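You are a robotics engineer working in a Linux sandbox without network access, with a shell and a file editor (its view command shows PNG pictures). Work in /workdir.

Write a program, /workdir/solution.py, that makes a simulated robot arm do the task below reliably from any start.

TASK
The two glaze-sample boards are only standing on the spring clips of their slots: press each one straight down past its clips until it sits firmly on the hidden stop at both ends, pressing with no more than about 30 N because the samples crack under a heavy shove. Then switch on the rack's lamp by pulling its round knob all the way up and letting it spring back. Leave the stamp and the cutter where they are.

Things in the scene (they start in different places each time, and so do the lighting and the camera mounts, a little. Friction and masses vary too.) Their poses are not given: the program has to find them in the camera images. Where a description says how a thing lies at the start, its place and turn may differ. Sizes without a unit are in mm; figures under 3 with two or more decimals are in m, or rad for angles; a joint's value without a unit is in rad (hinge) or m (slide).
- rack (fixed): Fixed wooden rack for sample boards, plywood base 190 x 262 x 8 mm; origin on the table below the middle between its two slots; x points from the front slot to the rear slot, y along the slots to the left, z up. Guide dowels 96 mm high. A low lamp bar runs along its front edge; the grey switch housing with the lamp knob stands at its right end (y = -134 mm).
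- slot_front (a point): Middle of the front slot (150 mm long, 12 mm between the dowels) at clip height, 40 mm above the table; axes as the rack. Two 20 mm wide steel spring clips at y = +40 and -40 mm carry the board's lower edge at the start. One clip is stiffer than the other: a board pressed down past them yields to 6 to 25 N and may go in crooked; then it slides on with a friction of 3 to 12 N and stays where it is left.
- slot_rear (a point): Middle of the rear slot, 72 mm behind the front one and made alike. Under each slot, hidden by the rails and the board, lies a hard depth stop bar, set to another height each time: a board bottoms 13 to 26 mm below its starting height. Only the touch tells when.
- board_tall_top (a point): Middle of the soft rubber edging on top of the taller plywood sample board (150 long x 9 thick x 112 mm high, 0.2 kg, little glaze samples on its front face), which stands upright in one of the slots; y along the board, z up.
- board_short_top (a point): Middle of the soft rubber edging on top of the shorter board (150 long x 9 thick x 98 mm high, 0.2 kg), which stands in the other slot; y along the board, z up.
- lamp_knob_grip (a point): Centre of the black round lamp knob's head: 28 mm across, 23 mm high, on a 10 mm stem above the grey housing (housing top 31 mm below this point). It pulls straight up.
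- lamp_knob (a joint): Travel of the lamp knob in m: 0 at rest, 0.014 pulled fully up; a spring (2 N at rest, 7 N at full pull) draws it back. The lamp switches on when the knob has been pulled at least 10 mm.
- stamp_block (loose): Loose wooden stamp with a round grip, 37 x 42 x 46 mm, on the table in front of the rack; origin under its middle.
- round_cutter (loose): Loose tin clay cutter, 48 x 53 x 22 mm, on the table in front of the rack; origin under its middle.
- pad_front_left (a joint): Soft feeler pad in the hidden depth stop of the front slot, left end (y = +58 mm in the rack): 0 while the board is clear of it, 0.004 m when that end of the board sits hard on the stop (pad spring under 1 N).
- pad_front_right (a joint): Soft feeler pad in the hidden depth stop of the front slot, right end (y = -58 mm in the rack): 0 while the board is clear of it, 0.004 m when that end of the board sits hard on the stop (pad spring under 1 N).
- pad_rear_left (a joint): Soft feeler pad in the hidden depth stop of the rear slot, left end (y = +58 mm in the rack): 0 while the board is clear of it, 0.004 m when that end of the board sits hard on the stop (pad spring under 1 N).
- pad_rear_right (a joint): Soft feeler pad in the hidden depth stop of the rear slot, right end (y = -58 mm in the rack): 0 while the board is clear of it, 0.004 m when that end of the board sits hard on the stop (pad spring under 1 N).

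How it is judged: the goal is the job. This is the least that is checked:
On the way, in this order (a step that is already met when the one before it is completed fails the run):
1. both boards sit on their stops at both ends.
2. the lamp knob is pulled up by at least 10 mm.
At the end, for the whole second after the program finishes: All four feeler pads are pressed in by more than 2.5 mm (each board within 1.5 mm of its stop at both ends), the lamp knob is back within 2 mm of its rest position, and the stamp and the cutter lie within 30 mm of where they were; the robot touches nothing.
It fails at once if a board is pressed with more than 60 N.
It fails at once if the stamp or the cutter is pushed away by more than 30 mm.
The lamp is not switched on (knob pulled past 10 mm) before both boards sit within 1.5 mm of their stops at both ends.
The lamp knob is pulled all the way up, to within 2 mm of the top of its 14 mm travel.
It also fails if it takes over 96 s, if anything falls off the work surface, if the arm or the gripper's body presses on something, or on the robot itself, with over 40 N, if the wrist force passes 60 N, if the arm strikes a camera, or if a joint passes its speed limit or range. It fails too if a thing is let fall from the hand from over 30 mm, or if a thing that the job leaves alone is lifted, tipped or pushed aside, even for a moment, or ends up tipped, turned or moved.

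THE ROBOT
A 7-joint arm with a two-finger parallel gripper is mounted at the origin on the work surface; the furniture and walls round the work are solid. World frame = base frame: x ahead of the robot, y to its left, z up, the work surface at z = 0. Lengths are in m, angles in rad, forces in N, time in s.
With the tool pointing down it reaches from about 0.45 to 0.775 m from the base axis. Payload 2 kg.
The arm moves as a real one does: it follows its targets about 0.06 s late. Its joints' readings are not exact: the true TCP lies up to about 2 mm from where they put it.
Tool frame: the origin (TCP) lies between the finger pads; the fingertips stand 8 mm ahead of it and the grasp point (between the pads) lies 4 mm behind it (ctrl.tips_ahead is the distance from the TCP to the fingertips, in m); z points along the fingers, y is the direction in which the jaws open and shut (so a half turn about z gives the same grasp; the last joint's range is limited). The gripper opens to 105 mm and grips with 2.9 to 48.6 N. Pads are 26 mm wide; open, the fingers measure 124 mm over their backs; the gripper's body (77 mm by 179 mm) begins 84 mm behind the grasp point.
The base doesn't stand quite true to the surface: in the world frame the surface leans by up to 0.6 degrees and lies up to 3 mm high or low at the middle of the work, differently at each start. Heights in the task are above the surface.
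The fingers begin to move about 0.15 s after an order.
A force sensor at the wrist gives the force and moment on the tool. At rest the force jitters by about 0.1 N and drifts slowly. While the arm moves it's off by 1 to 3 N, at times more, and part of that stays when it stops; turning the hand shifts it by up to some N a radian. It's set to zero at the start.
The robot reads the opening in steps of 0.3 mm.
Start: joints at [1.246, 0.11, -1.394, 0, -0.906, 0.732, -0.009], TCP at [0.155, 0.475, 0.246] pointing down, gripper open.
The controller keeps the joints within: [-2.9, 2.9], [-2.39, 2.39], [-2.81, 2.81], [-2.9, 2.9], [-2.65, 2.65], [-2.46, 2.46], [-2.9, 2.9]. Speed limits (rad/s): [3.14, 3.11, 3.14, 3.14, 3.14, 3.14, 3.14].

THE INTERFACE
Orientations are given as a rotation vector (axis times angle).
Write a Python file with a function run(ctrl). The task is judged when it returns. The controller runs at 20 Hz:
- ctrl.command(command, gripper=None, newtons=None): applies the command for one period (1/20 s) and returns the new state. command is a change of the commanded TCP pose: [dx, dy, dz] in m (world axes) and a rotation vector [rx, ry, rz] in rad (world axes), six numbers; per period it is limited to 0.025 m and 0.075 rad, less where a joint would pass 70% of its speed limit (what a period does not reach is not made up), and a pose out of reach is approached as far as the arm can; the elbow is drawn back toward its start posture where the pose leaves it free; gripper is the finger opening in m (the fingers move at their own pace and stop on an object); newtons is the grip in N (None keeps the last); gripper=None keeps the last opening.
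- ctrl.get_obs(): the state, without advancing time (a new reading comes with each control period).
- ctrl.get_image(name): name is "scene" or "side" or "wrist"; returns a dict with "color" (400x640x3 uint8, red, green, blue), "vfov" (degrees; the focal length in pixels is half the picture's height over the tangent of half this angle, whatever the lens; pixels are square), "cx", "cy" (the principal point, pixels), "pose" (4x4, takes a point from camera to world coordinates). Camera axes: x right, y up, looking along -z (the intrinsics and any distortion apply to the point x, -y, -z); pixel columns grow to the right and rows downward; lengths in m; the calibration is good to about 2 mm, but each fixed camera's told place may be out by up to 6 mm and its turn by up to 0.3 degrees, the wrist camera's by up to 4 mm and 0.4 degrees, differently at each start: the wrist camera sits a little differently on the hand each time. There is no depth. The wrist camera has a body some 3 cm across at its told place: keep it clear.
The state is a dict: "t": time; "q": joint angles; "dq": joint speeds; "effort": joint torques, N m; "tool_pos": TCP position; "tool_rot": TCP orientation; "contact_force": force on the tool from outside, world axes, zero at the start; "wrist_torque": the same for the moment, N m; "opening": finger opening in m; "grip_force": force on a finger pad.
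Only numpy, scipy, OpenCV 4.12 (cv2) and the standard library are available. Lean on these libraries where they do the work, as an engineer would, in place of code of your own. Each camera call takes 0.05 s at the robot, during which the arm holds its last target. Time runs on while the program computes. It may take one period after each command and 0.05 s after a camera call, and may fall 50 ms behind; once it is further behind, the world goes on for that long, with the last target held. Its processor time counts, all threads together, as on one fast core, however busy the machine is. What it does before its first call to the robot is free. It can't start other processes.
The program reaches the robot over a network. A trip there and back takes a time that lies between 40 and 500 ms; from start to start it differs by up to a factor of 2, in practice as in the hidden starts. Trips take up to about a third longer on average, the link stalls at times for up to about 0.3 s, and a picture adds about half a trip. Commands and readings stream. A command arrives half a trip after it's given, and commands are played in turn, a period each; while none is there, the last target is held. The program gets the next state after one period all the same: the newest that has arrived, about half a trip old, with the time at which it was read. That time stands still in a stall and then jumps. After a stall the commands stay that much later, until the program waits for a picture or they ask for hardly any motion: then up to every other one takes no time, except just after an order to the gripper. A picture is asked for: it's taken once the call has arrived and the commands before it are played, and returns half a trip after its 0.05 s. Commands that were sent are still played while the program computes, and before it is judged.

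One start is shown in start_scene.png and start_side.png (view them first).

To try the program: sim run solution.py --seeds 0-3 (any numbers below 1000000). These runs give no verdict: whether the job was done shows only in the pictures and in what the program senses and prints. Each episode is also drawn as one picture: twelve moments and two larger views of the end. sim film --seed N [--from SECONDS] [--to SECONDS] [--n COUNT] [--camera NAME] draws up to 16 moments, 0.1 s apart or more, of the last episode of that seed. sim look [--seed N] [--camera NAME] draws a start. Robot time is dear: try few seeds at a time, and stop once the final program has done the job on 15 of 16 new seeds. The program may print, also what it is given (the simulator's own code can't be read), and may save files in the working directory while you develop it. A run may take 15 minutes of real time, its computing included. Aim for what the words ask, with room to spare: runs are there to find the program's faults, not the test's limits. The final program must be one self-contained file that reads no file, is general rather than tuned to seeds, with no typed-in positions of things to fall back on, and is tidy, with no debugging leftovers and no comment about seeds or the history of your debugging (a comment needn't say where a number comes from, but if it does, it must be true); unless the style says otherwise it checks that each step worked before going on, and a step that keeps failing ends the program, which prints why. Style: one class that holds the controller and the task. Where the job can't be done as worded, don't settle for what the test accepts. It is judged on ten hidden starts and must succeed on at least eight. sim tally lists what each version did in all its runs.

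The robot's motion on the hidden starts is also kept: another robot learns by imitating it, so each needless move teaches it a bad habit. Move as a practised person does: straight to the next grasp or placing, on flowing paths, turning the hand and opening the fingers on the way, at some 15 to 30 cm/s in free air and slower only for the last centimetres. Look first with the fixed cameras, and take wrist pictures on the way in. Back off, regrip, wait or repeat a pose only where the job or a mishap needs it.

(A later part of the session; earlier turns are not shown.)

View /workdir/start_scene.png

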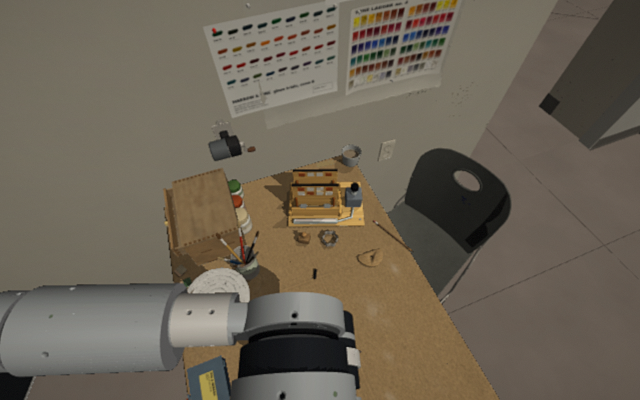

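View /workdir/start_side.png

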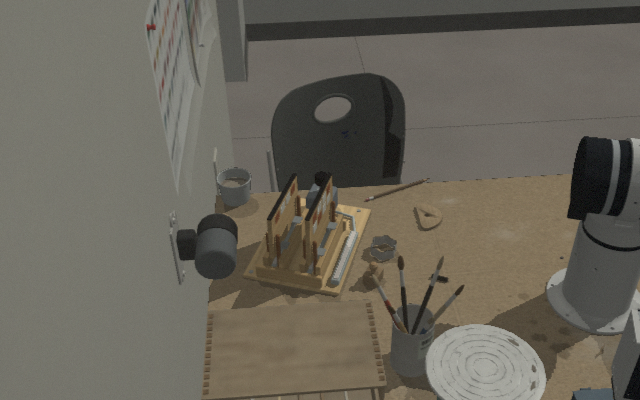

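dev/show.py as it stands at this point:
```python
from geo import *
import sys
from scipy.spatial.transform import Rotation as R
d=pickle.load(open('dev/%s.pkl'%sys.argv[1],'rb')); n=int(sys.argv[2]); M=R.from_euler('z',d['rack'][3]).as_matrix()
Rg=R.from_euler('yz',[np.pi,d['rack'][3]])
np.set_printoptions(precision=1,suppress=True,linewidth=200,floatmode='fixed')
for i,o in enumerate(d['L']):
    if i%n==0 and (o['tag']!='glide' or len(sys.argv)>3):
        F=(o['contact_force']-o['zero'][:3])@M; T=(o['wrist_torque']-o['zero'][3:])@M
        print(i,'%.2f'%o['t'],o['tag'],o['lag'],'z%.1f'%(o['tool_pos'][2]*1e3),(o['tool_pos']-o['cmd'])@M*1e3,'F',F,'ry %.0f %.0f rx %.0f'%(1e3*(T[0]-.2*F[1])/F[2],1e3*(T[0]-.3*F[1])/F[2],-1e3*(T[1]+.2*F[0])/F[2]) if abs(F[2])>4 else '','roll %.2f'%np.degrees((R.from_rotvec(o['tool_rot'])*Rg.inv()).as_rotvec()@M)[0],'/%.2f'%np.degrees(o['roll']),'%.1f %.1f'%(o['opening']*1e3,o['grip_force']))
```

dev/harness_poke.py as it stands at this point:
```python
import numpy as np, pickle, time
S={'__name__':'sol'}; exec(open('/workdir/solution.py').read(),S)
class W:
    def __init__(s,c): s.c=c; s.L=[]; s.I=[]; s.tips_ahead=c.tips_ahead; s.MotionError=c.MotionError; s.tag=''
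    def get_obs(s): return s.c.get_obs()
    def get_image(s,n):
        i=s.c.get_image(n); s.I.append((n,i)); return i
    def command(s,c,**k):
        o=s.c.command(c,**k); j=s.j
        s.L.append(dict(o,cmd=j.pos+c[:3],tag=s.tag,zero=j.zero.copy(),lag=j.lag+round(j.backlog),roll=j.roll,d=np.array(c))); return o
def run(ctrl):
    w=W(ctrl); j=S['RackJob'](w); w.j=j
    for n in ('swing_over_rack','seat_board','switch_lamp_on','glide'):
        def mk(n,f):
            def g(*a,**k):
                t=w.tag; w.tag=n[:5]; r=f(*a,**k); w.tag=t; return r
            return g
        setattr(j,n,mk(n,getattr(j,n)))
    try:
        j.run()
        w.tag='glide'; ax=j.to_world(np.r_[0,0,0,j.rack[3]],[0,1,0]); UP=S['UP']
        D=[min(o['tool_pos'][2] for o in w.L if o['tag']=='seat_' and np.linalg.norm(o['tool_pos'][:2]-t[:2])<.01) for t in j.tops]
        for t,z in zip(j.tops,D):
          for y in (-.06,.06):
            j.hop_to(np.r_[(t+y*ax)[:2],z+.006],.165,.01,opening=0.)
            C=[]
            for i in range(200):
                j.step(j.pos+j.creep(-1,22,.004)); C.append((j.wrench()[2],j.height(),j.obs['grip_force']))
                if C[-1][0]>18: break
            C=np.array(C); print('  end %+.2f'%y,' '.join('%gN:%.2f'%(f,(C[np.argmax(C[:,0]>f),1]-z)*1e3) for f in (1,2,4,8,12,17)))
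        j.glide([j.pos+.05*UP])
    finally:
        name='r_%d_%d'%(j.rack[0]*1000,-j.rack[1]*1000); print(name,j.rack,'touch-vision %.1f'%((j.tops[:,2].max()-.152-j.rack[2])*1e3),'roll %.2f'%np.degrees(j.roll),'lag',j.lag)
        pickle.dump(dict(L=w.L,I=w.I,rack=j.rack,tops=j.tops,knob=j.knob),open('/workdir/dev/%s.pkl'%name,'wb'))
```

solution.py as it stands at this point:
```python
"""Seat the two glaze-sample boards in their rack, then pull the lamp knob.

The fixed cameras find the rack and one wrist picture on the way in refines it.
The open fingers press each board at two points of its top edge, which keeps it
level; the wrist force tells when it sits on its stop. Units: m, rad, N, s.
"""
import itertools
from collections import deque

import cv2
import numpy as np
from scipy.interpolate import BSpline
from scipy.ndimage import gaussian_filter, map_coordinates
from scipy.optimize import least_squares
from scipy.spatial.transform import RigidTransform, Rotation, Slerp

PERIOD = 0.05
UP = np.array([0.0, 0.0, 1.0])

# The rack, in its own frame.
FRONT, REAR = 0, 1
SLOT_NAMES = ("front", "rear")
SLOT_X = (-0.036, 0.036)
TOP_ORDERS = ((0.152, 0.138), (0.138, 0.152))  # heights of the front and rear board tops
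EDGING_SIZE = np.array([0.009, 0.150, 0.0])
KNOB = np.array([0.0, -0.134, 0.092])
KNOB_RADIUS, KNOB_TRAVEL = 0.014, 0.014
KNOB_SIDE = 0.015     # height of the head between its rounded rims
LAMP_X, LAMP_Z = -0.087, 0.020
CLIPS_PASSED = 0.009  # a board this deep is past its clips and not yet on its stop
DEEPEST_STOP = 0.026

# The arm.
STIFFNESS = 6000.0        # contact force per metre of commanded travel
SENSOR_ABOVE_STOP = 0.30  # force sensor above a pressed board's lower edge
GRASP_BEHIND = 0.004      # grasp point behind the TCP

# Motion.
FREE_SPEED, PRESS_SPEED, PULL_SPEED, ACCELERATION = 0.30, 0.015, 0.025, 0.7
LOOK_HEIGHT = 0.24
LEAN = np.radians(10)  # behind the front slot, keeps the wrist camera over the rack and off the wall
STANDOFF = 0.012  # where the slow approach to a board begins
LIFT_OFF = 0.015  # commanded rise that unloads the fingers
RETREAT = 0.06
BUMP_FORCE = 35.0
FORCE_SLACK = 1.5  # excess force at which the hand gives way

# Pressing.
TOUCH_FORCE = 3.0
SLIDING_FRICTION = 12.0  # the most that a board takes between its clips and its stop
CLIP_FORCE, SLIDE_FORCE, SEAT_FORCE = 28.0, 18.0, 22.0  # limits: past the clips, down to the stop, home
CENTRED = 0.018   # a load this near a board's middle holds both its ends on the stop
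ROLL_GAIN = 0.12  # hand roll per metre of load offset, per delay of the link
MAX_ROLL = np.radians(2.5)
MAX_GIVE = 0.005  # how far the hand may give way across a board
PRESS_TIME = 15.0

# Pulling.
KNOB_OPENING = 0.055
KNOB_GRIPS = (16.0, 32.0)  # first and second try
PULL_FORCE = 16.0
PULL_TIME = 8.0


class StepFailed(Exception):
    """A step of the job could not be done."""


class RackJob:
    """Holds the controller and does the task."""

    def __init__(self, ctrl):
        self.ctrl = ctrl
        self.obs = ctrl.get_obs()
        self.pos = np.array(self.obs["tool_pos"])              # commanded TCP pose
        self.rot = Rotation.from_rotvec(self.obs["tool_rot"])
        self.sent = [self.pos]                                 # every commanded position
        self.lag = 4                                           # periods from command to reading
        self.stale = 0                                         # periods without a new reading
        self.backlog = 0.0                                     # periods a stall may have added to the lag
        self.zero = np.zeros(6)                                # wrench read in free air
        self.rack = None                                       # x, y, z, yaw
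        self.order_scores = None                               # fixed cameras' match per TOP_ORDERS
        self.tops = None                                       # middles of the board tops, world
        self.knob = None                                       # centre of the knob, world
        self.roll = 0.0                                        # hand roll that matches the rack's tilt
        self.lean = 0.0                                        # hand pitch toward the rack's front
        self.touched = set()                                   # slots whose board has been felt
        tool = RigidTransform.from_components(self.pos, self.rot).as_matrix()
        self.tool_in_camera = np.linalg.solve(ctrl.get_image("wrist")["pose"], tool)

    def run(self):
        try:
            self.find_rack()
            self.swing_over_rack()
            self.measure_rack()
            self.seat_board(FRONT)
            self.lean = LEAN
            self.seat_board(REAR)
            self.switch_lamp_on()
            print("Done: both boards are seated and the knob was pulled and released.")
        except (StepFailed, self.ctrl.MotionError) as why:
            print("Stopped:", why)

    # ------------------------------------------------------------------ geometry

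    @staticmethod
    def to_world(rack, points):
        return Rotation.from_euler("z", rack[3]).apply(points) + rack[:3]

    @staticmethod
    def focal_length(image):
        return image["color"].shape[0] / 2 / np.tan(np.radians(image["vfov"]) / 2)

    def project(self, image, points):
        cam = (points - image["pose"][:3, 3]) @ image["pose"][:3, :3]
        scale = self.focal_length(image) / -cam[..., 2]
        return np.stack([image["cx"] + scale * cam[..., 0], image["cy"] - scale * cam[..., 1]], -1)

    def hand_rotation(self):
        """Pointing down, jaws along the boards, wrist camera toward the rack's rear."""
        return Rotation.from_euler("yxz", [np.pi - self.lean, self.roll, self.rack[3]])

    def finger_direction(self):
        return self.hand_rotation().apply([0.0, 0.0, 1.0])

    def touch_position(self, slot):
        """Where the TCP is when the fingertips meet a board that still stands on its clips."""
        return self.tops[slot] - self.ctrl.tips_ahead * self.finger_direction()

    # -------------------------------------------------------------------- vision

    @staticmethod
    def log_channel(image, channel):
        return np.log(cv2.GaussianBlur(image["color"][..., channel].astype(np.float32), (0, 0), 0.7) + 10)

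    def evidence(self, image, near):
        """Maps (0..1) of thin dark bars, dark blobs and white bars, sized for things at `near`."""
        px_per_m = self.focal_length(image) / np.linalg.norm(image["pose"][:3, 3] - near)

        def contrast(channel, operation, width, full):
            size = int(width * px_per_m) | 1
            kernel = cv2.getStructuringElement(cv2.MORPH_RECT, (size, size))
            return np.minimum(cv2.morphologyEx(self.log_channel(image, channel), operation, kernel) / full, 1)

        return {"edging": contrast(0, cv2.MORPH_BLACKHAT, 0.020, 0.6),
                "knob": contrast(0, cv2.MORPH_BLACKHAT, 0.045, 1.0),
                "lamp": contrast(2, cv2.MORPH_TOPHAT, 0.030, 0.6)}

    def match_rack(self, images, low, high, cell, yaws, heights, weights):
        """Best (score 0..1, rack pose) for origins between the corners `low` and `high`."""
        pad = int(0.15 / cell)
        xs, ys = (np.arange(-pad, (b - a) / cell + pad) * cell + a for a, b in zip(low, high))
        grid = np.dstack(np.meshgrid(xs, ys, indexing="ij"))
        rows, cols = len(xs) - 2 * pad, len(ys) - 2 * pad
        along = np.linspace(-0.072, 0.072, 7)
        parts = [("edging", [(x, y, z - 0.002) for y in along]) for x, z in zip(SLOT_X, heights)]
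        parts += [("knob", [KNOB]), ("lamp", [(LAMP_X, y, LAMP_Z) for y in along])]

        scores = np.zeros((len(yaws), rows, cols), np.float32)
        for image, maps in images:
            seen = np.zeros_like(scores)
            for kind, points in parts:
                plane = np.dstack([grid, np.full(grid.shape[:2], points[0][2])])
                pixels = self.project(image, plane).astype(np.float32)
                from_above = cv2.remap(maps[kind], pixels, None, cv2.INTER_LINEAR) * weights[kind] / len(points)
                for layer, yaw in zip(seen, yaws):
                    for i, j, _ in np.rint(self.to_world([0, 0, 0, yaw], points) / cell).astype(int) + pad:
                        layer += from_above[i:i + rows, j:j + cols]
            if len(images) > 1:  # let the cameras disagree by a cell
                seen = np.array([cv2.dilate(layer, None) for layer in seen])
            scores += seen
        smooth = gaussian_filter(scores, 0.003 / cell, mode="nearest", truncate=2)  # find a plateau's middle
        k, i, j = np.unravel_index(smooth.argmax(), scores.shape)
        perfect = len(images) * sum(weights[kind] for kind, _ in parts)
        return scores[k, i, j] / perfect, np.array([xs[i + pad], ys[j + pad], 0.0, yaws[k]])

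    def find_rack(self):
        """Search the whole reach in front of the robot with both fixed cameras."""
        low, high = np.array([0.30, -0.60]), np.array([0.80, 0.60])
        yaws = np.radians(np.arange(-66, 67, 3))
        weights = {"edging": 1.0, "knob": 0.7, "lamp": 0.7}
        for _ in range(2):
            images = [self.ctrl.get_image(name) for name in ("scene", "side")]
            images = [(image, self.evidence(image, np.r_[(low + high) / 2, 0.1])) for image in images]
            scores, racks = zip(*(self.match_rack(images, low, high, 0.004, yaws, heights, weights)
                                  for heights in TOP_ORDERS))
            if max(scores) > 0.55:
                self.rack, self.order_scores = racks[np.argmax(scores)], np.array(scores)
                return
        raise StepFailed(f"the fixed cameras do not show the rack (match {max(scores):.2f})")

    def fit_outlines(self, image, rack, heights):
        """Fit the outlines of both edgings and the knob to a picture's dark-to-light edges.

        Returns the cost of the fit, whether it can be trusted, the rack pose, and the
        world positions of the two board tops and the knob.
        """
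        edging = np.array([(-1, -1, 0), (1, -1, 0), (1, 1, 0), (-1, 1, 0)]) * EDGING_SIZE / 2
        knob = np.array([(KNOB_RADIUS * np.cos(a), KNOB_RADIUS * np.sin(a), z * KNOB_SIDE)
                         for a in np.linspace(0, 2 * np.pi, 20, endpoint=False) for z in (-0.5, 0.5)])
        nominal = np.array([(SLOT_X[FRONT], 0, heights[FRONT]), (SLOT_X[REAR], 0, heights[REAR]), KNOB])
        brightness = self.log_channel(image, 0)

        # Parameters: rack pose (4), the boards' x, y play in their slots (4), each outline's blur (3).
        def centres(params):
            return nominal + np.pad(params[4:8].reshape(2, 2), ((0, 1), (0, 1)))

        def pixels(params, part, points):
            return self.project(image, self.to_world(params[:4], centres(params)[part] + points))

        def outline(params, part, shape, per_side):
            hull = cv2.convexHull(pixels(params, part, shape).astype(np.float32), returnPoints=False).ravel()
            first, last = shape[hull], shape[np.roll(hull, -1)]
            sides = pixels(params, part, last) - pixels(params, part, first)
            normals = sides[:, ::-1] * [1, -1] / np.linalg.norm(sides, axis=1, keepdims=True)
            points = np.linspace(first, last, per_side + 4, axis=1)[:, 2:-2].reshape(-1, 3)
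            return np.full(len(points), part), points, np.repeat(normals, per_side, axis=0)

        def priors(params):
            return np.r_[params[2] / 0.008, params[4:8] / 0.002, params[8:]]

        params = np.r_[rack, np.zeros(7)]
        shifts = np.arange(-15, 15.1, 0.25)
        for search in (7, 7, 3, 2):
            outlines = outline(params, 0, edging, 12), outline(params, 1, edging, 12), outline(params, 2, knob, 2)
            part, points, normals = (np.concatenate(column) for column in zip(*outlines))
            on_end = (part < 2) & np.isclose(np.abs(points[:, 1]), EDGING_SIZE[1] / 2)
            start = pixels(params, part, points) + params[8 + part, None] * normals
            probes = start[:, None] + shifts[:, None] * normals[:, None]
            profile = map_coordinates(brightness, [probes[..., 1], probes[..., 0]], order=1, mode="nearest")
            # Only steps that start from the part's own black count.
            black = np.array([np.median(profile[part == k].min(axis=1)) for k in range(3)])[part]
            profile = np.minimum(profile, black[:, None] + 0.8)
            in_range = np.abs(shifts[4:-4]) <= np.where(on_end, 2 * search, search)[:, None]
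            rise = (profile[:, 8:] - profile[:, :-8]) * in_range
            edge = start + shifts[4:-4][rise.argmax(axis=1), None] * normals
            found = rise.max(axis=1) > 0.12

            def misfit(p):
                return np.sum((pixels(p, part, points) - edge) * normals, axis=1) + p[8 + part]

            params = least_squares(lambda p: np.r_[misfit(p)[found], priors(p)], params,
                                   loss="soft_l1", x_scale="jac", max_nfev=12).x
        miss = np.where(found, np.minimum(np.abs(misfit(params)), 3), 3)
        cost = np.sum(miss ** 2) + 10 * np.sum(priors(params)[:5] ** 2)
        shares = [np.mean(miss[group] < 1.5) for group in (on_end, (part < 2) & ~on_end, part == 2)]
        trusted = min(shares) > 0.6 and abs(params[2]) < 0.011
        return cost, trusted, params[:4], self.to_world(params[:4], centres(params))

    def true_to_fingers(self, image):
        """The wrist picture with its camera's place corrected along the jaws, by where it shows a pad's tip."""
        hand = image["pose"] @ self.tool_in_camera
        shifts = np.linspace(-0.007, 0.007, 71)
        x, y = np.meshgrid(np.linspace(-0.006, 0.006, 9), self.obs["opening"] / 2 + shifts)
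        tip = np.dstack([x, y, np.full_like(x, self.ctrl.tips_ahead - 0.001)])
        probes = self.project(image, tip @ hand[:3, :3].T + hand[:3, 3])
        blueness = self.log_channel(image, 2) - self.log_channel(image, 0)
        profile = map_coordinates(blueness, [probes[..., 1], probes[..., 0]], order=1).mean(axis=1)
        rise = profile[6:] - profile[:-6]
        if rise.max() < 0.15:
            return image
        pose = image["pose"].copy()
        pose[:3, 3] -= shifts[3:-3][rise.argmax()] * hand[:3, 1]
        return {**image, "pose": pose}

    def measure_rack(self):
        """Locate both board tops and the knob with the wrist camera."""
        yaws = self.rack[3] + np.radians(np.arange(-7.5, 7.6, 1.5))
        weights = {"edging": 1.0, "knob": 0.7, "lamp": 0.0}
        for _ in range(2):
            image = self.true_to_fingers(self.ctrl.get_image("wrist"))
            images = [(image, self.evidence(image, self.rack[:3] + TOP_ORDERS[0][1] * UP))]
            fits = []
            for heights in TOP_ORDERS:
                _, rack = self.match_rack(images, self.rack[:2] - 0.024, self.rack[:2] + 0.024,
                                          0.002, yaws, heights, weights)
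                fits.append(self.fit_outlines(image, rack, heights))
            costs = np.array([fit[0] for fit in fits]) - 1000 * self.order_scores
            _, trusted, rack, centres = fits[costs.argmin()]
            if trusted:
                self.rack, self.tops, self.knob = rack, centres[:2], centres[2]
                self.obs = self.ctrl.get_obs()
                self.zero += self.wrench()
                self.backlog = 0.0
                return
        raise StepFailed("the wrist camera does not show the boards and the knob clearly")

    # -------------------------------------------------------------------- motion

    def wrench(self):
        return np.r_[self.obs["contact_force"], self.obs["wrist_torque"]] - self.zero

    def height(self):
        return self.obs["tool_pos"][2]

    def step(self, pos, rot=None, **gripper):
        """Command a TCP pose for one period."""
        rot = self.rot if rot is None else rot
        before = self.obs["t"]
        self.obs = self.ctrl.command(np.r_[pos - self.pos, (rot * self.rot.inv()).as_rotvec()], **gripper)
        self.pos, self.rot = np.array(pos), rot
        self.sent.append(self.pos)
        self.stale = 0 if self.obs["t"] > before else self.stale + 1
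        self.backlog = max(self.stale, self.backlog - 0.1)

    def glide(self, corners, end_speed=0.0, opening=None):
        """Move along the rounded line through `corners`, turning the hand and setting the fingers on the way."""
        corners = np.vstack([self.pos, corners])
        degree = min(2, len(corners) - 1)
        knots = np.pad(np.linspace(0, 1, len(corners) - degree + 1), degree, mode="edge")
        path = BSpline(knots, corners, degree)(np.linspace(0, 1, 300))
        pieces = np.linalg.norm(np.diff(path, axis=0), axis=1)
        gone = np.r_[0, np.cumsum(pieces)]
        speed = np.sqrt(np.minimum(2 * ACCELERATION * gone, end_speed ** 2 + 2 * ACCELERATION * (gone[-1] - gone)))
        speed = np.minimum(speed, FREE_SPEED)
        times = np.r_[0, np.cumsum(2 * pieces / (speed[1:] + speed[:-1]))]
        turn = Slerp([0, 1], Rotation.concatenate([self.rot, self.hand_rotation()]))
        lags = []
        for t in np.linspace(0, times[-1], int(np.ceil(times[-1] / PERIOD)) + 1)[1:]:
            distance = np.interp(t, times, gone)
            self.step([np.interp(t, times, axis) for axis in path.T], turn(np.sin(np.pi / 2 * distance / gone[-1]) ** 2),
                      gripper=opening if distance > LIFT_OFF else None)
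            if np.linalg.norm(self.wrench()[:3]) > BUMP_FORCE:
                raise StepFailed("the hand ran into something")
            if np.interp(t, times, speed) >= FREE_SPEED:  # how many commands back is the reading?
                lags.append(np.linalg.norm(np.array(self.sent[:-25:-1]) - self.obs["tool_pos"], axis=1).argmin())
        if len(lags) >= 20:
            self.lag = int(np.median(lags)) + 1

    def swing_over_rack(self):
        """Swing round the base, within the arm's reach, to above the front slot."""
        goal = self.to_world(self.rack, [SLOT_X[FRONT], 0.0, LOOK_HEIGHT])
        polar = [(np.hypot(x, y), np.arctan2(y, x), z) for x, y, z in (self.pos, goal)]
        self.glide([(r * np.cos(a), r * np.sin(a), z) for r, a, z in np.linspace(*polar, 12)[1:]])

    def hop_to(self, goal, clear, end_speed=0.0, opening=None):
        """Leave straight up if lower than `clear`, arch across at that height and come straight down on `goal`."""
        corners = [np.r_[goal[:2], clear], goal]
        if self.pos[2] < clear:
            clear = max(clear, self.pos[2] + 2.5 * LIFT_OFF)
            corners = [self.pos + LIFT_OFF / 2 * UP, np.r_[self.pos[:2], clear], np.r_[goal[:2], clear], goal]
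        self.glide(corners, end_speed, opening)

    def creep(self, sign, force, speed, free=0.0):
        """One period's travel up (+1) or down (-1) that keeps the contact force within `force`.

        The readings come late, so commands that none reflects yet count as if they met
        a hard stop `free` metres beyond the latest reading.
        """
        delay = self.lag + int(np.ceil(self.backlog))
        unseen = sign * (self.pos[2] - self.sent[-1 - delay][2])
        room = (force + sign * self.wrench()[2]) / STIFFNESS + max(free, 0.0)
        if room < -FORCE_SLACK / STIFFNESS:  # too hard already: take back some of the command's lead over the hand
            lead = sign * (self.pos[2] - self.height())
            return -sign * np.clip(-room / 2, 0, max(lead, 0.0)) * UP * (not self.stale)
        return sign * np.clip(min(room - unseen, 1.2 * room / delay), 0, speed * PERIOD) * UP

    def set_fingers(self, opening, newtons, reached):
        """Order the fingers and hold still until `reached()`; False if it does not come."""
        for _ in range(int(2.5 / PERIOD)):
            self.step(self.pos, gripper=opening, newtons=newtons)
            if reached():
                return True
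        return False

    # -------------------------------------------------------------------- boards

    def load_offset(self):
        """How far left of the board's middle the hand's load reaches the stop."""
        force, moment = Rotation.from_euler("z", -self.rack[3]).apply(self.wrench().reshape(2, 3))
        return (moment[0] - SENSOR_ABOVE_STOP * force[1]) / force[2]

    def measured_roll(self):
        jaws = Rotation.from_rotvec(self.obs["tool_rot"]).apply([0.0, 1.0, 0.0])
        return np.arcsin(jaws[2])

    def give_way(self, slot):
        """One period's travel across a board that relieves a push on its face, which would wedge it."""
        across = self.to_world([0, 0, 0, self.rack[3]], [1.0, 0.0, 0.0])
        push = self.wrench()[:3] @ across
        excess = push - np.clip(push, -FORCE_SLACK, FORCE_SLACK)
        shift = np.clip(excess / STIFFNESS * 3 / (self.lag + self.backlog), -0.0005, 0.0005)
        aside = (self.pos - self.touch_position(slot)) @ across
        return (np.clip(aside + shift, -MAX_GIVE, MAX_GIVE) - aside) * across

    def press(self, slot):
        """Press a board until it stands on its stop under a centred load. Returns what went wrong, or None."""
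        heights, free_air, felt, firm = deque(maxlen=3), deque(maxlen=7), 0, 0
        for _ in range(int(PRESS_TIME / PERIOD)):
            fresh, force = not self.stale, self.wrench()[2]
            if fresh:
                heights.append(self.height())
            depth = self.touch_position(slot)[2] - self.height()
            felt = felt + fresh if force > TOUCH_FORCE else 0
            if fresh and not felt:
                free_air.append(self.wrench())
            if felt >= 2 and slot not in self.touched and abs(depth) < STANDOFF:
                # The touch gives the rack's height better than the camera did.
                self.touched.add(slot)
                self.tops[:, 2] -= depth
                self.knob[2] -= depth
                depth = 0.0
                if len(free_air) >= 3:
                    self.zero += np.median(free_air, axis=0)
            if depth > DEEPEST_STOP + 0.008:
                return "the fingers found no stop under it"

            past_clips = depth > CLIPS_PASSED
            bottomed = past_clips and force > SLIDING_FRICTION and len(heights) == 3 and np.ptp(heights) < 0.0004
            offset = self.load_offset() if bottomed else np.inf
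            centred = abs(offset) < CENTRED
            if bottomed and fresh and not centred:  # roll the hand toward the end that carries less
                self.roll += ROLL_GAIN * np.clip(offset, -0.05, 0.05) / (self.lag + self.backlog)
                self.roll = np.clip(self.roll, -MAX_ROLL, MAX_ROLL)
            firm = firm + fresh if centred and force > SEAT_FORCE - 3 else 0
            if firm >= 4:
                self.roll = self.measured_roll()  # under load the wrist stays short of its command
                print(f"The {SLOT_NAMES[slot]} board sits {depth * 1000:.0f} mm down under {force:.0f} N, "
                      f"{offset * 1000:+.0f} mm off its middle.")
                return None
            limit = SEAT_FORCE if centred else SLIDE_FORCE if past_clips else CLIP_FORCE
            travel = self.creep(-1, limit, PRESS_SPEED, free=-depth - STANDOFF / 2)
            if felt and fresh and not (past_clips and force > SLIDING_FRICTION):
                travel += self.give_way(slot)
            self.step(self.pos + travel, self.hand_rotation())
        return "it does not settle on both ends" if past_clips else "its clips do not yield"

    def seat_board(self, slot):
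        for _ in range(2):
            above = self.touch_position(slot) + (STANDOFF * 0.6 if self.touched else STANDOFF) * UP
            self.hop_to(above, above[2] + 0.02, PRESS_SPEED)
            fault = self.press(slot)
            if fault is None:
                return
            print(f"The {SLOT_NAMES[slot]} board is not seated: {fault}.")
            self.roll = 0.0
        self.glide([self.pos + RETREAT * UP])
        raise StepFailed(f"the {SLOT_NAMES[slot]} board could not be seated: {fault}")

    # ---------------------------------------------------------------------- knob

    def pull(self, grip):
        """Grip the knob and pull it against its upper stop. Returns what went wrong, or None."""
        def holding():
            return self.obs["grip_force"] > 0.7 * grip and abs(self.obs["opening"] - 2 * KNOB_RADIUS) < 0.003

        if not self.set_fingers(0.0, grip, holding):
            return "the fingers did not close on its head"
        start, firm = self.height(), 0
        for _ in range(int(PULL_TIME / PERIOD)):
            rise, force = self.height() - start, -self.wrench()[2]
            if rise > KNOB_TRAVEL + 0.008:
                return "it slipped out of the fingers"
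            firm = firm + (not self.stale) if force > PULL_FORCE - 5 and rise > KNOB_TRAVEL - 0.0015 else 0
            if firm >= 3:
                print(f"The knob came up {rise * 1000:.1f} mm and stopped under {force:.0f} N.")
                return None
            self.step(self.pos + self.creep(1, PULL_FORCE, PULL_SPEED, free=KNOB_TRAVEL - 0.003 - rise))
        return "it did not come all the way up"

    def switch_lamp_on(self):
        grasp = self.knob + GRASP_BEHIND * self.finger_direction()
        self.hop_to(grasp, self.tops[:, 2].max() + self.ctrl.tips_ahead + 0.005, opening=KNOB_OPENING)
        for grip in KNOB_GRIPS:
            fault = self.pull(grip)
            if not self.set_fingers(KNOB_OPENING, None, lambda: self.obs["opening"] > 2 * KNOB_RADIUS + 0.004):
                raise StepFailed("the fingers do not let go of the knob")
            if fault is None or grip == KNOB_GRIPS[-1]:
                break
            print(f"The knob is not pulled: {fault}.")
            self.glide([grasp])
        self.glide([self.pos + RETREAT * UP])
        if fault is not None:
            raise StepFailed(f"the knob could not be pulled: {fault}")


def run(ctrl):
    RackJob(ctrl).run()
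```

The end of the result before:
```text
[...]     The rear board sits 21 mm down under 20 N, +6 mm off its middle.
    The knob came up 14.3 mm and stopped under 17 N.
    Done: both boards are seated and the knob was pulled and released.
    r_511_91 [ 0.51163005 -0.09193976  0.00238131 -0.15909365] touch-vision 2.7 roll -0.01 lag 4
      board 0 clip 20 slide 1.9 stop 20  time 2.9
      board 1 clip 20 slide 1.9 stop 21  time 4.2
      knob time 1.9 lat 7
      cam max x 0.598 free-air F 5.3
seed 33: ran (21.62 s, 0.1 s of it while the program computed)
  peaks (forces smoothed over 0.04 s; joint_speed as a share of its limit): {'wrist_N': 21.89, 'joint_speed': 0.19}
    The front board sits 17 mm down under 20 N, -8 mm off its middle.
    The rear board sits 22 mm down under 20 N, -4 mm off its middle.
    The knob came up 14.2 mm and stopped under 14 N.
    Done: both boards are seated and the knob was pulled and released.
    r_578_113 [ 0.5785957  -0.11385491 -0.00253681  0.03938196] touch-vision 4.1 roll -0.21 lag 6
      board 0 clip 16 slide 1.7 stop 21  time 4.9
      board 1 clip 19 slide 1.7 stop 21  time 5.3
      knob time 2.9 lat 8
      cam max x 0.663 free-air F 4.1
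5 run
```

```bash
cd /workdir; python3 - <<'E'
s=open('solution.py').read()
s=s.replace("import itertools\n","")
s=s.replace('''class StepFailed(Exception):
    """A step of the job could not be done."""


''','').replace("StepFailed","RuntimeError")
s=s.replace('"""Holds the controller and does the task."""','"""Holds the controller and does the task. A step that keeps failing raises RuntimeError."""')
s=s.replace("28.0, 18.0, 22.0  # limits: past the clips, down to the stop, home","29.0, 18.0, 22.0  # limits: through the clips, down to the stop, on it")
s=s.replace('''            self.step([np.interp(t, times, axis) for axis in path.T], turn(np.sin(np.pi / 2 * distance / gone[-1]) ** 2),
''','''            turned = np.sin(np.pi / 2 * distance / gone[-1]) ** 2
            self.step([np.interp(t, times, axis) for axis in path.T], turn(turned),
''')
s=s.replace("KNOB_SIDE = 0.015     # height of the head between its rounded rims","KNOB_SIDE = 0.015     # height of the cylinder that models the head's outline")
s=s.replace('''    def seat_board(self, slot):
''','''    def seat_board(self, slot):
        """Bring the open fingers over a board and press it home, with one more try if that fails."""
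''').replace('''    def switch_lamp_on(self):
''','''    def switch_lamp_on(self):
        """Pull the knob all the way up, let it spring back and withdraw."""
''')
s=s.replace('''            self.step(self.pos + travel, self.hand_rotation())
''','''            self.step(self.pos + travel, self.hand_rotation())
''').replace('''            limit = SEAT_FORCE if''','''
            limit = SEAT_FORCE if''')
open('solution.py','w').write(s)
h=open('dev/harness_poke.py').read()
open('dev/harness_poke.py','w').write(h.replace("w.tag='glide'; ax","w.tag='glide'; j.lean=0.; j.roll=0.; ax"))
open('dev/harness_lag.py','w').write('''
from collections import deque
S={'__name__':'sol'}; exec(open('/workdir/solution.py').read(),S)
class W:
    def __init__(s,c): s.c=c; s.tips_ahead=c.tips_ahead; s.MotionError=c.MotionError; s.q=deque([c.get_obs()]*8,maxlen=8)
    def get_obs(s): return s.q[0]
    def get_image(s,n):
        i=s.c.get_image(n); s.q.extend([s.c.get_obs()]*8); return i
    def command(s,c,**k): s.q.append(s.c.command(c,**k)); return s.q[0]
def run(ctrl):
    j=S['RackJob'](W(ctrl)); j.run(); print('lag',j.lag)
''')
E
awk 'length>120' solution.py; sim run dev/harness_poke.py --seeds 25,27,30 | grep -v -e drawn -e printed;  sim run dev/harness_lag.py --seeds 21,29 | grep -v -e drawn -e printed
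```

```text
seed 25: ran (33.83 s, 0.12 s of it while the program computed)
  peaks (forces smoothed over 0.04 s; joint_speed as a share of its limit): {'wrist_N': 20.42, 'joint_speed': 0.19}
    The front board sits 15 mm down under 20 N, +16 mm off its middle.
    The rear board sits 17 mm down under 20 N, +0 mm off its middle.
    The knob came up 14.2 mm and stopped under 13 N.
    Done: both boards are seated and the knob was pulled and released.
      end -0.06 1N:0.63 2N:0.60 4N:0.54 8N:0.47 12N:0.38 17N:0.26
      end +0.06 1N:-0.05 2N:-0.05 4N:-0.11 8N:-0.18 12N:-0.28 17N:-0.38
      end -0.06 1N:0.49 2N:0.49 4N:0.43 8N:0.36 12N:0.26 17N:0.17
      end +0.06 1N:-0.13 2N:-0.13 4N:-0.19 8N:-0.27 12N:-0.36 17N:-0.50
    r_550_126 [ 0.55010013 -0.12649404  0.00065128 -0.32211536] touch-vision 1.5 roll 0.00 lag 4
seed 27: ran (32.96 s, 0.14 s of it while the program computed)
  peaks (forces smoothed over 0.04 s; joint_speed as a share of its limit): {'wrist_N': 24.51, 'joint_speed': 0.2}
    The front board sits 24 mm down under 23 N, -14 mm off its middle.
    The rear board sits 20 mm down under 20 N, -3 mm off its middle.
    The knob came up 14.2 mm and stopped under 14 N.
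    Done: both boards are seated and the knob was pulled and released.
      end -0.06 1N:-0.14 2N:-0.14 4N:-0.22 8N:-0.28 12N:-0.36 17N:-0.46
      end +0.06 1N:0.83 2N:0.83 4N:0.77 8N:0.70 12N:0.62 17N:0.50
      end -0.06 1N:-0.66 2N:-0.68 4N:-0.75 8N:-0.81 12N:-0.90 17N:-0.99
      end +0.06 1N:0.31 2N:0.27 4N:0.21 8N:0.15 12N:0.06 17N:-0.05
    r_494_155 [ 0.49456935 -0.15519943  0.00073381 -0.51001389] touch-vision 5.0 roll 0.00 lag 4
seed 30: ran (33.04 s, 0.13 s of it while the program computed)
  peaks (forces smoothed over 0.04 s; joint_speed as a share of its limit): {'wrist_N': 23.81, 'joint_speed': 0.2}
    The front board sits 21 mm down under 21 N, +9 mm off its middle.
    The rear board sits 22 mm down under 20 N, +1 mm off its middle.
    The knob came up 14.2 mm and stopped under 11 N.
    Done: both boards are seated and the knob was pulled and released.
      end -0.06 1N:0.54 2N:0.51 4N:0.46 8N:0.38 12N:0.32 17N:0.18
      end +0.06 1N:0.22 2N:0.05 4N:-0.04 8N:-0.10 12N:-0.18 17N:-0.26
      end -0.06 1N:0.47 2N:0.46 4N:0.42 8N:0.32 12N:0.24 17N:0.12
      end +0.06 1N:0.11 2N:0.07 4N:-0.08 8N:-0.14 12N:-0.23 17N:-0.32
    r_496_128 [ 0.4967988  -0.1283338  -0.00222026 -0.06058021] touch-vision 4.3 roll 0.00 lag 4
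3 run
seed 21: ran (30.75 s, 0.23 s of it while the program computed)
  peaks (forces smoothed over 0.04 s; joint_speed as a share of its limit): {'wrist_N': 23.07, 'joint_speed': 0.19}
    The front board sits 20 mm down under 20 N, -9 mm off its middle.
    The rear board sits 22 mm down under 22 N, -11 mm off its middle.
    The knob came up 14.3 mm and stopped under 15 N.
    Done: both boards are seated and the knob was pulled and released.
    lag 13
seed 29: ran (28.36 s, 0.24 s of it while the program computed)
  peaks (forces smoothed over 0.04 s; joint_speed as a share of its limit): {'wrist_N': 25.25, 'joint_speed': 0.2}
    The front board sits 21 mm down under 21 N, -10 mm off its middle.
    The rear board sits 17 mm down under 22 N, -2 mm off its middle.
    The knob came up 14.5 mm and stopped under 25 N.
    Done: both boards are seated and the knob was pulled and released.
    lag 11
2 run
```

```bash
cd /workdir; sim run solution.py --seeds 100-107 | grep -v -e printed -e drawn
```

```text
seed 100: ran (17.17 s, 0.16 s of it while the program computed)
  peaks (forces smoothed over 0.04 s; joint_speed as a share of its limit): {'wrist_N': 25.6, 'joint_speed': 0.21}
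    The front board sits 16 mm down under 24 N, +0 mm off its middle.
    The rear board sits 15 mm down under 20 N, +2 mm off its middle.
    The knob came up 14.3 mm and stopped under 14 N.
    Done: both boards are seated and the knob was pulled and released.
seed 101: ran (18.47 s, 0.19 s of it while the program computed)
  peaks (forces smoothed over 0.04 s; joint_speed as a share of its limit): {'wrist_N': 32.39, 'joint_speed': 0.19}
    The front board sits 16 mm down under 20 N, +6 mm off its middle.
    The rear board sits 17 mm down under 24 N, -4 mm off its middle.
    The knob came up 14.3 mm and stopped under 17 N.
    Done: both boards are seated and the knob was pulled and released.
seed 102: ran (17.32 s, 0.18 s of it while the program computed)
  peaks (forces smoothed over 0.04 s; joint_speed as a share of its limit): {'wrist_N': 22.43, 'joint_speed': 0.19}
    The front board sits 16 mm down under 22 N, -13 mm off its middle.
    The rear board sits 23 mm down under 20 N, -4 mm off its middle.
    The knob came up 14.2 mm and stopped under 14 N.
    Done: both boards are seated and the knob was pulled and released.
seed 103: ran (23.23 s, 0.18 s of it while the program computed)
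  peaks (forces smoothed over 0.04 s; joint_speed as a share of its limit): {'wrist_N': 23.19, 'joint_speed': 0.19}
    The front board sits 21 mm down under 22 N, -1 mm off its middle.
    The rear board sits 20 mm down under 21 N, +12 mm off its middle.
    The knob came up 14.4 mm and stopped under 20 N.
    Done: both boards are seated and the knob was pulled and released.
seed 104: ran (18.51 s, 0.11 s of it while the program computed)
  peaks (forces smoothed over 0.04 s; joint_speed as a share of its limit): {'wrist_N': 22.07, 'joint_speed': 0.2}
    The front board sits 17 mm down under 21 N, -11 mm off its middle.
    The rear board sits 24 mm down under 21 N, +3 mm off its middle.
    The knob came up 14.2 mm and stopped under 14 N.
    Done: both boards are seated and the knob was pulled and released.
seed 105: ran (17.85 s, 0.2 s of it while the program computed)
  peaks (forces smoothed over 0.04 s; joint_speed as a share of its limit): {'wrist_N': 21.22, 'joint_speed': 0.19}
    The front board sits 16 mm down under 21 N, +7 mm off its middle.
    The rear board sits 19 mm down under 19 N, -7 mm off its middle.
    The knob came up 14.2 mm and stopped under 11 N.
    Done: both boards are seated and the knob was pulled and released.
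seed 106: ran (23.63 s, 0.09 s of it while the program computed)
  peaks (forces smoothed over 0.04 s; joint_speed as a share of its limit): {'wrist_N': 23.64, 'joint_speed': 0.19}
    The front board sits 21 mm down under 20 N, +0 mm off its middle.
    The rear board sits 18 mm down under 22 N, -13 mm off its middle.
    The knob came up 14.2 mm and stopped under 14 N.
    Done: both boards are seated and the knob was pulled and released.
seed 107: ran (18.07 s, 0.16 s of it while the program computed)
  peaks (forces smoothed over 0.04 s; joint_speed as a share of its limit): {'wrist_N': 23.63, 'joint_speed': 0.19}
    The front board sits 20 mm down under 23 N, +10 mm off its middle.
    The rear board sits 22 mm down under 22 N, -7 mm off its middle.
    The knob came up 14.2 mm and stopped under 13 N.
    Done: both boards are seated and the knob was pulled and released.
8 run
```

```bash
cd /workdir; sim run dev/harness.py --seeds 101 | grep -v -e drawn -e printed | tee /tmp/o; n=$(grep -o 'r_[0-9]*_[0-9]*' /tmp/o); python3 dev/show.py $n 1 all | sed -n '135,235p' | cut -c1-140
```

```text
seed 101: ran (18.47 s, 0.19 s of it while the program computed)
  peaks (forces smoothed over 0.04 s; joint_speed as a share of its limit): {'wrist_N': 32.39, 'joint_speed': 0.19}
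    The front board sits 16 mm down under 20 N, +6 mm off its middle.
    The rear board sits 17 mm down under 24 N, -4 mm off its middle.
    The knob came up 14.3 mm and stopped under 17 N.
    Done: both boards are seated and the knob was pulled and released.
    r_524_132 [ 5.24808294e-01 -1.32690924e-01 -2.51386711e-04  3.80846023e-01] touch-vision 1.6 roll -0.63 lag 5
      board 0 clip 15 slide 1.4 stop 31  time 3.9
      board 1 clip 14 slide 1.8 stop 24  time 3.6
      knob time 2.0 lat 8
      cam max x 0.615 free-air F 4.8
1 run
134 7.91 seat_ 5 z145.0 [ 0.7  0.3 -0.0] F [-0.2 10.4 31.7] ry -11 -44 rx 4 roll -0.03 /-0.61 105.2 15.7
135 7.95 seat_ 5 z145.1 [0.7 0.3 0.0] F [-0.2 10.2 27.8] ry -13 -49 rx 6 roll -0.04 /-0.67 105.2 13.7
136 8.01 seat_ 5 z145.1 [0.6 0.3 0.1] F [-0.0  8.6 22.6] ry -15 -53 rx 5 roll -0.05 /-0.74 105.2 11.1
137 8.06 seat_ 5 z145.2 [0.5 0.4 0.0] F [-0.0  7.6 20.1] ry -16 -54 rx 5 roll -0.07 /-0.81 105.2 9.9
138 8.11 seat_ 5 z145.2 [ 0.5  0.4 -0.0] F [-0.5  6.2 20.9] ry -13 -42 rx 7 roll -0.09 /-0.88 105.2 10.3
139 8.16 seat_ 5 z145.1 [ 0.6  0.4 -0.0] F [-0.0  6.0 21.0] ry -5 -34 rx 4 roll -0.14 /-0.93 105.2 10.2
140 8.19 seat_ 5 z145.1 [ 0.6  0.5 -0.0] F [-0.2  5.9 20.7] ry -4 -32 rx 6 roll -0.18 /-0.98 105.2 10.1
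141 8.26 seat_ 5 z145.1 [ 0.4  0.6 -0.1] F [-0.0  5.9 20.2] ry -4 -33 rx 5 roll -0.25 /-1.02 105.2 9.9
142 8.29 seat_ 5 z145.0 [ 0.4  0.6 -0.1] F [-0.2  5.8 20.2] ry -3 -32 rx 6 roll -0.29 /-1.07 105.2 9.9
143 8.36 seat_ 5 z145.0 [ 0.3  0.7 -0.2] F [ 0.5  5.7 20.0] ry -0 -28 rx -0 roll -0.35 /-1.11 105.2 9.8
144 8.41 seat_ 5 z145.0 [ 0.2  0.8 -0.2] F [ 0.4  5.8 19.7] ry 1 -29 rx 1 roll -0.39 /-1.15 105.2 9.8
145 8.44 seat_ 5 z145.0 [ 0.2  0.8 -0.2] F [ 0.2  5.7 19.9] ry 2 -27 rx 2 roll -0.41 /-1.19 105.2 9.9
146 8.51 seat_ 5 z144.9 [ 0.1  0.8 -0.2] F [-0.1  5.5 20.2] ry 8 -19 rx 5 roll -0.46 /-1.23 105.2 10.0
147 8.55 seat_ 5 z144.9 [ 0.1  0.9 -0.2] F [ 0.1  5.2 20.2] ry 13 -13 rx 3 roll -0.49 /-1.25 105.2 10.0
148 8.61 seat_ 5 z144.9 [ 0.1  0.9 -0.2] F [ 0.0  5.5 20.4] ry 18 -9 rx 3 roll -0.53 /-1.25 105.2 10.0
149 8.66 seat_ 5 z144.9 [ 0.1  0.9 -0.1] F [ 0.1  4.9 20.2] ry 24 0 rx 4 roll -0.56 /-1.25 105.2 10.0
150 8.71 seat_ 5 z144.9 [ 0.0  0.9 -0.0] F [-0.0  4.7 20.5] ry 29 6 rx 4 roll -0.59 /-1.25 105.2 10.0
151 8.76 glide 5 z144.9 [ 0.1  0.9 -0.9] F [-0.0  4.8 21.0] ry 30 7 rx 4 roll -0.60 /-0.59 105.2 10.3
152 8.80 glide 5 z144.9 [ 0.1  0.9 -3.5] F [-0.2  5.0 21.2] ry 29 5 rx 5 roll -0.61 /-0.59 105.2 10.5
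153 8.84 glide 5 z144.9 [ 0.1  0.9 -7.8] F [-0.1  5.1 21.3] ry 28 4 rx 4 roll -0.61 /-0.59 105.2 10.5
154 8.84 glide 5 z144.9 [  0.1   0.9 -13.9] F [-0.1  5.1 21.3] ry 28 4 rx 4 roll -0.61 /-0.59 105.2 10.5
155 8.84 glide 6 z144.9 [  0.1   0.9 -21.7] F [-0.1  5.1 21.3] ry 28 4 rx 4 roll -0.61 /-0.59 105.2 10.5
156 8.84 glide 7 z144.9 [ -3.2   0.9 -30.3] F [-0.1  5.1 21.3] ry 28 4 rx 4 roll -0.61 /-0.59 105.2 10.5
157 8.84 glide 8 z144.9 [-13.2   0.6 -35.3] F [-0.1  5.1 21.3] ry 28 4 rx 4 roll -0.61 /-0.59 105.2 10.5
158 8.84 glide 9 z144.9 [-26.0   0.3 -37.2] F [-0.1  5.1 21.3] ry 28 4 rx 4 roll -0.61 /-0.59 105.2 10.5
159 9.16 glide 10 z145.2 [-39.9  -0.4 -37.1] F [0.3 5.2 6.0] ry 70 -16 rx 8 roll -0.67 /-0.59 105.2 3.0
160 9.19 glide 10 z145.3 [-51.8  -0.7 -35.2] F [0.4 5.0 6.1] ry 75 -8 rx 6 roll -0.67 /-0.59 105.2 2.9
161 9.25 glide 10 z146.2 [-61.4  -1.7 -30.0] F [ 0.4 -1.1 -0.8]  roll -0.82 /-0.59 105.2 0.0
162 9.30 glide 10 z149.7 [-68.5  -1.4 -20.3] F [-0.5 -0.2 -1.6]  roll -0.83 /-0.59 105.2 0.0
163 9.36 glide 10 z158.4 [-71.8  -1.0  -5.4] F [-0.6  1.2 -3.0]  roll -0.97 /-0.59 105.2 0.0
164 9.41 glide 10 z168.7 [-69.3  -1.3   9.9] F [-3.8 -1.0 -0.6]  roll -1.16 /-0.59 105.2 0.0
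165 9.46 glide 9 z178.0 [-60.8  -0.9  22.5] F [-1.9 -0.5  2.8]  roll -1.18 /-0.59 105.2 0.0
166 9.50 glide 9 z182.9 [-51.5  -0.1  29.0] F [-0.5  1.2  0.8]  roll -1.03 /-0.59 105.2 0.0
167 9.55 seat_ 9 z186.3 [-37.9  -0.3  33.1] F [-0.0  0.6  2.1]  roll -1.05 /-0.59 105.2 0.0
168 9.60 seat_ 9 z186.3 [-25.3  -0.8  33.9] F [ 0.9 -0.3  2.3]  roll -1.05 /-0.59 105.2 0.0
169 9.66 seat_ 9 z182.8 [-14.0  -1.9  31.2] F [-0.4  0.2  1.3]  roll -0.99 /-0.59 105.2 0.0
170 9.71 seat_ 9 z178.2 [-5.9 -3.4 27.3] F [1.4 0.6 2.0]  roll -1.06 /-0.59 105.2 0.0
171 9.76 seat_ 9 z171.5 [-1.5 -3.8 21.4] F [ 2.2 -1.3  1.3]  roll -1.03 /-0.59 105.2 0.0
172 9.81 seat_ 9 z164.1 [-0.6 -2.7 14.7] F [-0.0 -0.9  3.4]  roll -0.83 /-0.59 105.2 0.0
173 9.84 seat_ 9 z159.9 [-1.0 -1.8 11.3] F [-1.3 -0.0  2.7]  roll -0.70 /-0.59 105.2 0.0
174 9.90 seat_ 9 z155.3 [-1.6 -0.6  7.4] F [-0.1 -0.1  1.0]  roll -0.55 /-0.59 105.2 0.0
175 9.94 seat_ 8 z154.0 [-1.5 -0.4  6.1] F [-0.1 -0.5  0.7]  roll -0.54 /-0.59 105.2 0.0
176 10.01 seat_ 8 z153.7 [-0.6 -0.6  5.8] F [-0.1 -0.4  0.7]  roll -0.62 /-0.59 105.2 0.0
177 10.06 seat_ 8 z153.5 [-0.0 -0.7  6.1] F [-0.1 -0.2  1.0]  roll -0.67 /-0.59 105.2 0.0
178 10.10 seat_ 8 z153.0 [ 0.2 -0.6  6.1] F [ 0.0 -0.6  1.2]  roll -0.68 /-0.59 105.2 0.0
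179 10.16 seat_ 8 z152.0 [ 0.3 -0.4  5.3] F [-0.1 -0.4  0.7]  roll -0.67 /-0.59 105.2 0.0
180 10.20 seat_ 8 z151.2 [ 0.2 -0.3  5.2] F [-0.2 -0.7  0.8]  roll -0.65 /-0.59 105.2 0.0
181 10.26 seat_ 8 z150.0 [ 0.2 -0.1  4.7] F [ 0.4 -0.2  0.6]  roll -0.63 /-0.59 105.2 0.0
182 10.31 seat_ 8 z149.0 [0.1 0.1 4.5] F [ 0.2 -0.4  0.8]  roll -0.61 /-0.59 105.2 0.0
183 10.36 seat_ 8 z148.5 [0.0 0.2 4.6] F [-0.2 -0.2  0.9]  roll -0.59 /-0.59 105.2 0.0
184 10.41 seat_ 8 z148.2 [0.1 0.2 4.9] F [-0.1 -0.2  1.3]  roll -0.59 /-0.59 105.2 0.0
185 10.46 seat_ 7 z147.8 [0.2 0.1 4.6] F [-0.1 -0.4  1.1]  roll -0.60 /-0.59 105.2 0.0
186 10.48 seat_ 7 z147.6 [0.2 0.1 4.8] F [-0.3 -0.3  1.5]  roll -0.60 /-0.59 105.2 0.2
187 10.56 seat_ 7 z147.3 [0.6 0.1 5.0] F [-0.4  0.9  6.0] ry 24 10 rx 12 roll -0.61 /-0.59 105.2 2.6
188 10.59 seat_ 7 z147.2 [0.9 0.0 4.9] F [-0.2  1.2  7.8] ry 23 8 rx 12 roll -0.62 /-0.59 105.2 3.7
189 10.66 seat_ 7 z147.1 [1.4 0.0 4.8] F [-0.7  2.2 10.7] ry 23 2 rx 41 roll -0.64 /-0.59 105.2 5.6
190 10.70 seat_ 7 z147.0 [ 1.8 -0.0  5.2] F [-0.6  2.8 12.6] ry 22 -0 rx 39 roll -0.65 /-0.59 105.2 6.6
191 10.76 seat_ 7 z146.9 [ 2.3 -0.1  5.5] F [-0.3  3.0 14.0] ry 20 -1 rx 34 roll -0.68 /-0.59 105.2 7.1
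192 10.80 seat_ 7 z146.7 [ 2.5 -0.1  5.8] F [-0.4  2.4 12.8] ry 20 1 rx 38 roll -0.70 /-0.59 105.2 6.5
193 10.85 seat_ 7 z146.2 [ 2.6 -0.3  5.7] F [-0.6  1.5 11.0] ry 9 -4 rx 36 roll -0.72 /-0.59 105.2 5.5
194 10.91 seat_ 7 z145.6 [ 2.6 -0.3  5.6] F [-0.7  0.9  8.9] ry -5 -15 rx 38 roll -0.72 /-0.59 105.2 4.5
195 10.96 seat_ 6 z145.0 [ 2.5 -0.3  5.5] F [-0.7  0.4  8.0] ry -13 -18 rx 36 roll -0.72 /-0.59 105.2 3.9
196 11.01 seat_ 6 z144.2 [ 2.4 -0.2  5.3] F [-0.5 -0.5  6.3] ry -9 -1 rx 31 roll -0.71 /-0.59 105.2 3.2
197 11.06 seat_ 6 z143.4 [ 2.2 -0.1  4.9] F [-0.7 -0.7  5.0] ry -24 -9 rx 32 roll -0.69 /-0.59 105.2 2.6
198 11.08 seat_ 6 z143.0 [ 2.1 -0.1  5.2] F [-1.0 -1.2  4.7] ry -12 14 rx 39 roll -0.68 /-0.59 105.2 2.4
199 11.14 seat_ 6 z142.2 [1.9 0.1 5.0] F [-0.9 -1.1  3.8]  roll -0.65 /-0.59 105.2 1.9
200 11.20 seat_ 6 z141.2 [1.5 0.3 4.7] F [-1.5 -0.8  3.0]  roll -0.61 /-0.59 105.2 1.4
201 11.25 seat_ 6 z140.1 [1.1 0.7 4.4] F [-1.4 -1.1  1.3]  roll -0.56 /-0.59 105.2 0.9
202 11.31 seat_ 6 z139.2 [1.0 0.8 4.2] F [-0.7 -0.7  1.8]  roll -0.54 /-0.59 105.2 0.9
203 11.36 seat_ 6 z138.6 [1.0 0.8 4.2] F [-0.6 -0.6  2.0]  roll -0.54 /-0.59 105.2 0.9
204 11.41 seat_ 6 z137.9 [0.9 0.8 3.9] F [-0.1 -0.3  2.4]  roll -0.54 /-0.59 105.2 0.9
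205 11.46 seat_ 5 z137.3 [0.9 0.8 3.3] F [ 0.1 -0.2  2.6]  roll -0.53 /-0.59 105.2 0.9
206 11.51 seat_ 5 z136.5 [0.8 0.8 2.5] F [-0.3  0.0  2.3]  roll -0.53 /-0.59 105.2 0.9
207 11.55 seat_ 5 z135.9 [0.8 0.9 2.0] F [-0.2 -0.4  2.0]  roll -0.53 /-0.59 105.2 0.9
208 11.61 seat_ 5 z135.0 [0.7 0.9 1.7] F [-0.0 -0.3  2.2]  roll -0.52 /-0.59 105.2 1.2
209 11.66 seat_ 5 z134.6 [0.7 0.9 1.8] F [-0.0 -0.3  2.5]  roll -0.52 /-0.59 105.2 1.2
210 11.70 seat_ 5 z134.5 [0.7 0.9 2.3] F [-0.1 -0.1  2.5]  roll -0.52 /-0.59 105.2 1.2
211 11.73 seat_ 5 z134.4 [0.7 0.8 2.8] F [-0.2  0.2  2.8]  roll -0.53 /-0.59 105.2 1.3
212 11.80 seat_ 5 z133.8 [0.8 0.8 2.4] F [0.1 0.4 3.4]  roll -0.54 /-0.59 105.2 1.3
213 11.86 seat_ 5 z133.1 [0.7 0.8 1.7] F [0.0 0.7 3.3]  roll -0.54 /-0.59 105.2 1.4
214 11.91 seat_ 5 z132.5 [0.7 0.8 1.6] F [0.2 0.5 3.1]  roll -0.54 /-0.59 105.2 1.4
215 11.96 seat_ 5 z132.1 [0.7 0.8 1.7] F [0.2 0.4 2.9]  roll -0.53 /-0.59 105.2 1.4
216 12.00 seat_ 5 z132.0 [0.7 0.8 2.2] F [0.5 0.4 3.1]  roll -0.53 /-0.59 105.2 1.4
217 12.06 seat_ 5 z131.7 [0.7 0.7 2.6] F [0.5 0.6 3.5]  roll -0.54 /-0.59 105.2 1.5
218 12.10 seat_ 5 z131.4 [0.7 0.7 2.3] F [0.4 0.7 3.5]  roll -0.55 /-0.59 105.2 1.5
219 12.15 seat_ 5 z131.0 [0.8 0.7 1.9] F [-0.1  2.1  9.8] ry 5 -17 rx 38 roll -0.55 /-0.59 105.2 4.8
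220 12.20 seat_ 5 z130.9 [0.9 0.6 1.9] F [-0.4  3.3 10.8] ry 5 -25 rx 43 roll -0.56 /-0.59 105.2 5.4
221 12.25 seat_ 5 z130.9 [0.9 0.6 1.9] F [-0.2  3.3 10.7] ry 11 -19 rx 39 roll -0.56 /-0.59 105.2 5.4
222 12.31 seat_ 5 z130.9 [0.9 0.6 2.2] F [ 0.0  3.3 10.6] ry 10 -21 rx 36 roll -0.56 /-0.59 105.2 5.4
223 12.36 seat_ 5 z130.9 [0.9 0.6 2.5] F [-0.1  3.4 10.7] ry 11 -21 rx 36 roll -0.56 /-0.59 105.2 5.4
224 12.38 seat_ 5 z130.9 [0.9 0.6 2.8] F [-0.1  3.3 10.7] ry 12 -19 rx 39 roll -0.56 /-0.59 105.2 5.4
225 12.45 seat_ 5 z130.9 [0.9 0.6 3.0] F [-0.1  3.6 10.7] ry 11 -23 rx 35 roll -0.56 /-0.59 105.2 5.4
226 12.51 seat_ 5 z130.9 [1.0 0.6 3.1] F [-0.1  3.8 12.2] ry 14 -18 rx 35 roll -0.57 /-0.59 105.2 6.1
227 12.54 seat_ 5 z130.8 [1.0 0.6 3.4] F [-0.5  4.1 14.0] ry 15 -14 rx 40 roll -0.57 /-0.59 105.2 7.1
228 12.61 seat_ 5 z130.8 [1.0 0.6 3.4] F [-0.2  5.6 15.6] ry 12 -24 rx 34 roll -0.58 /-0.59 105.2 7.8
229 12.66 seat_ 5 z130.8 [1.0 0.6 3.4] F [-0.4  5.7 16.2] ry 12 -23 rx 36 roll -0.58 /-0.62 105.2 8.1
230 12.71 seat_ 5 z130.8 [1.1 0.6 3.3] F [-0.7  5.9 17.3] ry 14 -20 rx 39 roll -0.59 /-0.65 105.2 8.6
231 12.76 seat_ 5 z130.7 [1.1 0.6 3.3] F [-0.4  6.2 17.8] ry 13 -22 rx 36 roll -0.59 /-0.68 105.2 8.8
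232 12.81 seat_ 5 z130.7 [1.1 0.6 3.3] F [-0.5  6.3 18.4] ry 13 -22 rx 36 roll -0.59 /-0.71 105.2 9.2
233 12.86 seat_ 5 z130.7 [1.1 0.5 3.3] F [-1.0  7.2 20.2] ry 14 -22 rx 37 roll -0.60 /-0.74 105.2 10.1
234 12.90 seat_ 5 z130.7 [1.1 0.5 3.1] F [-1.0  7.4 21.1] ry 14 -21 rx 36 roll -0.60 /-0.77 105.2 10.6
```

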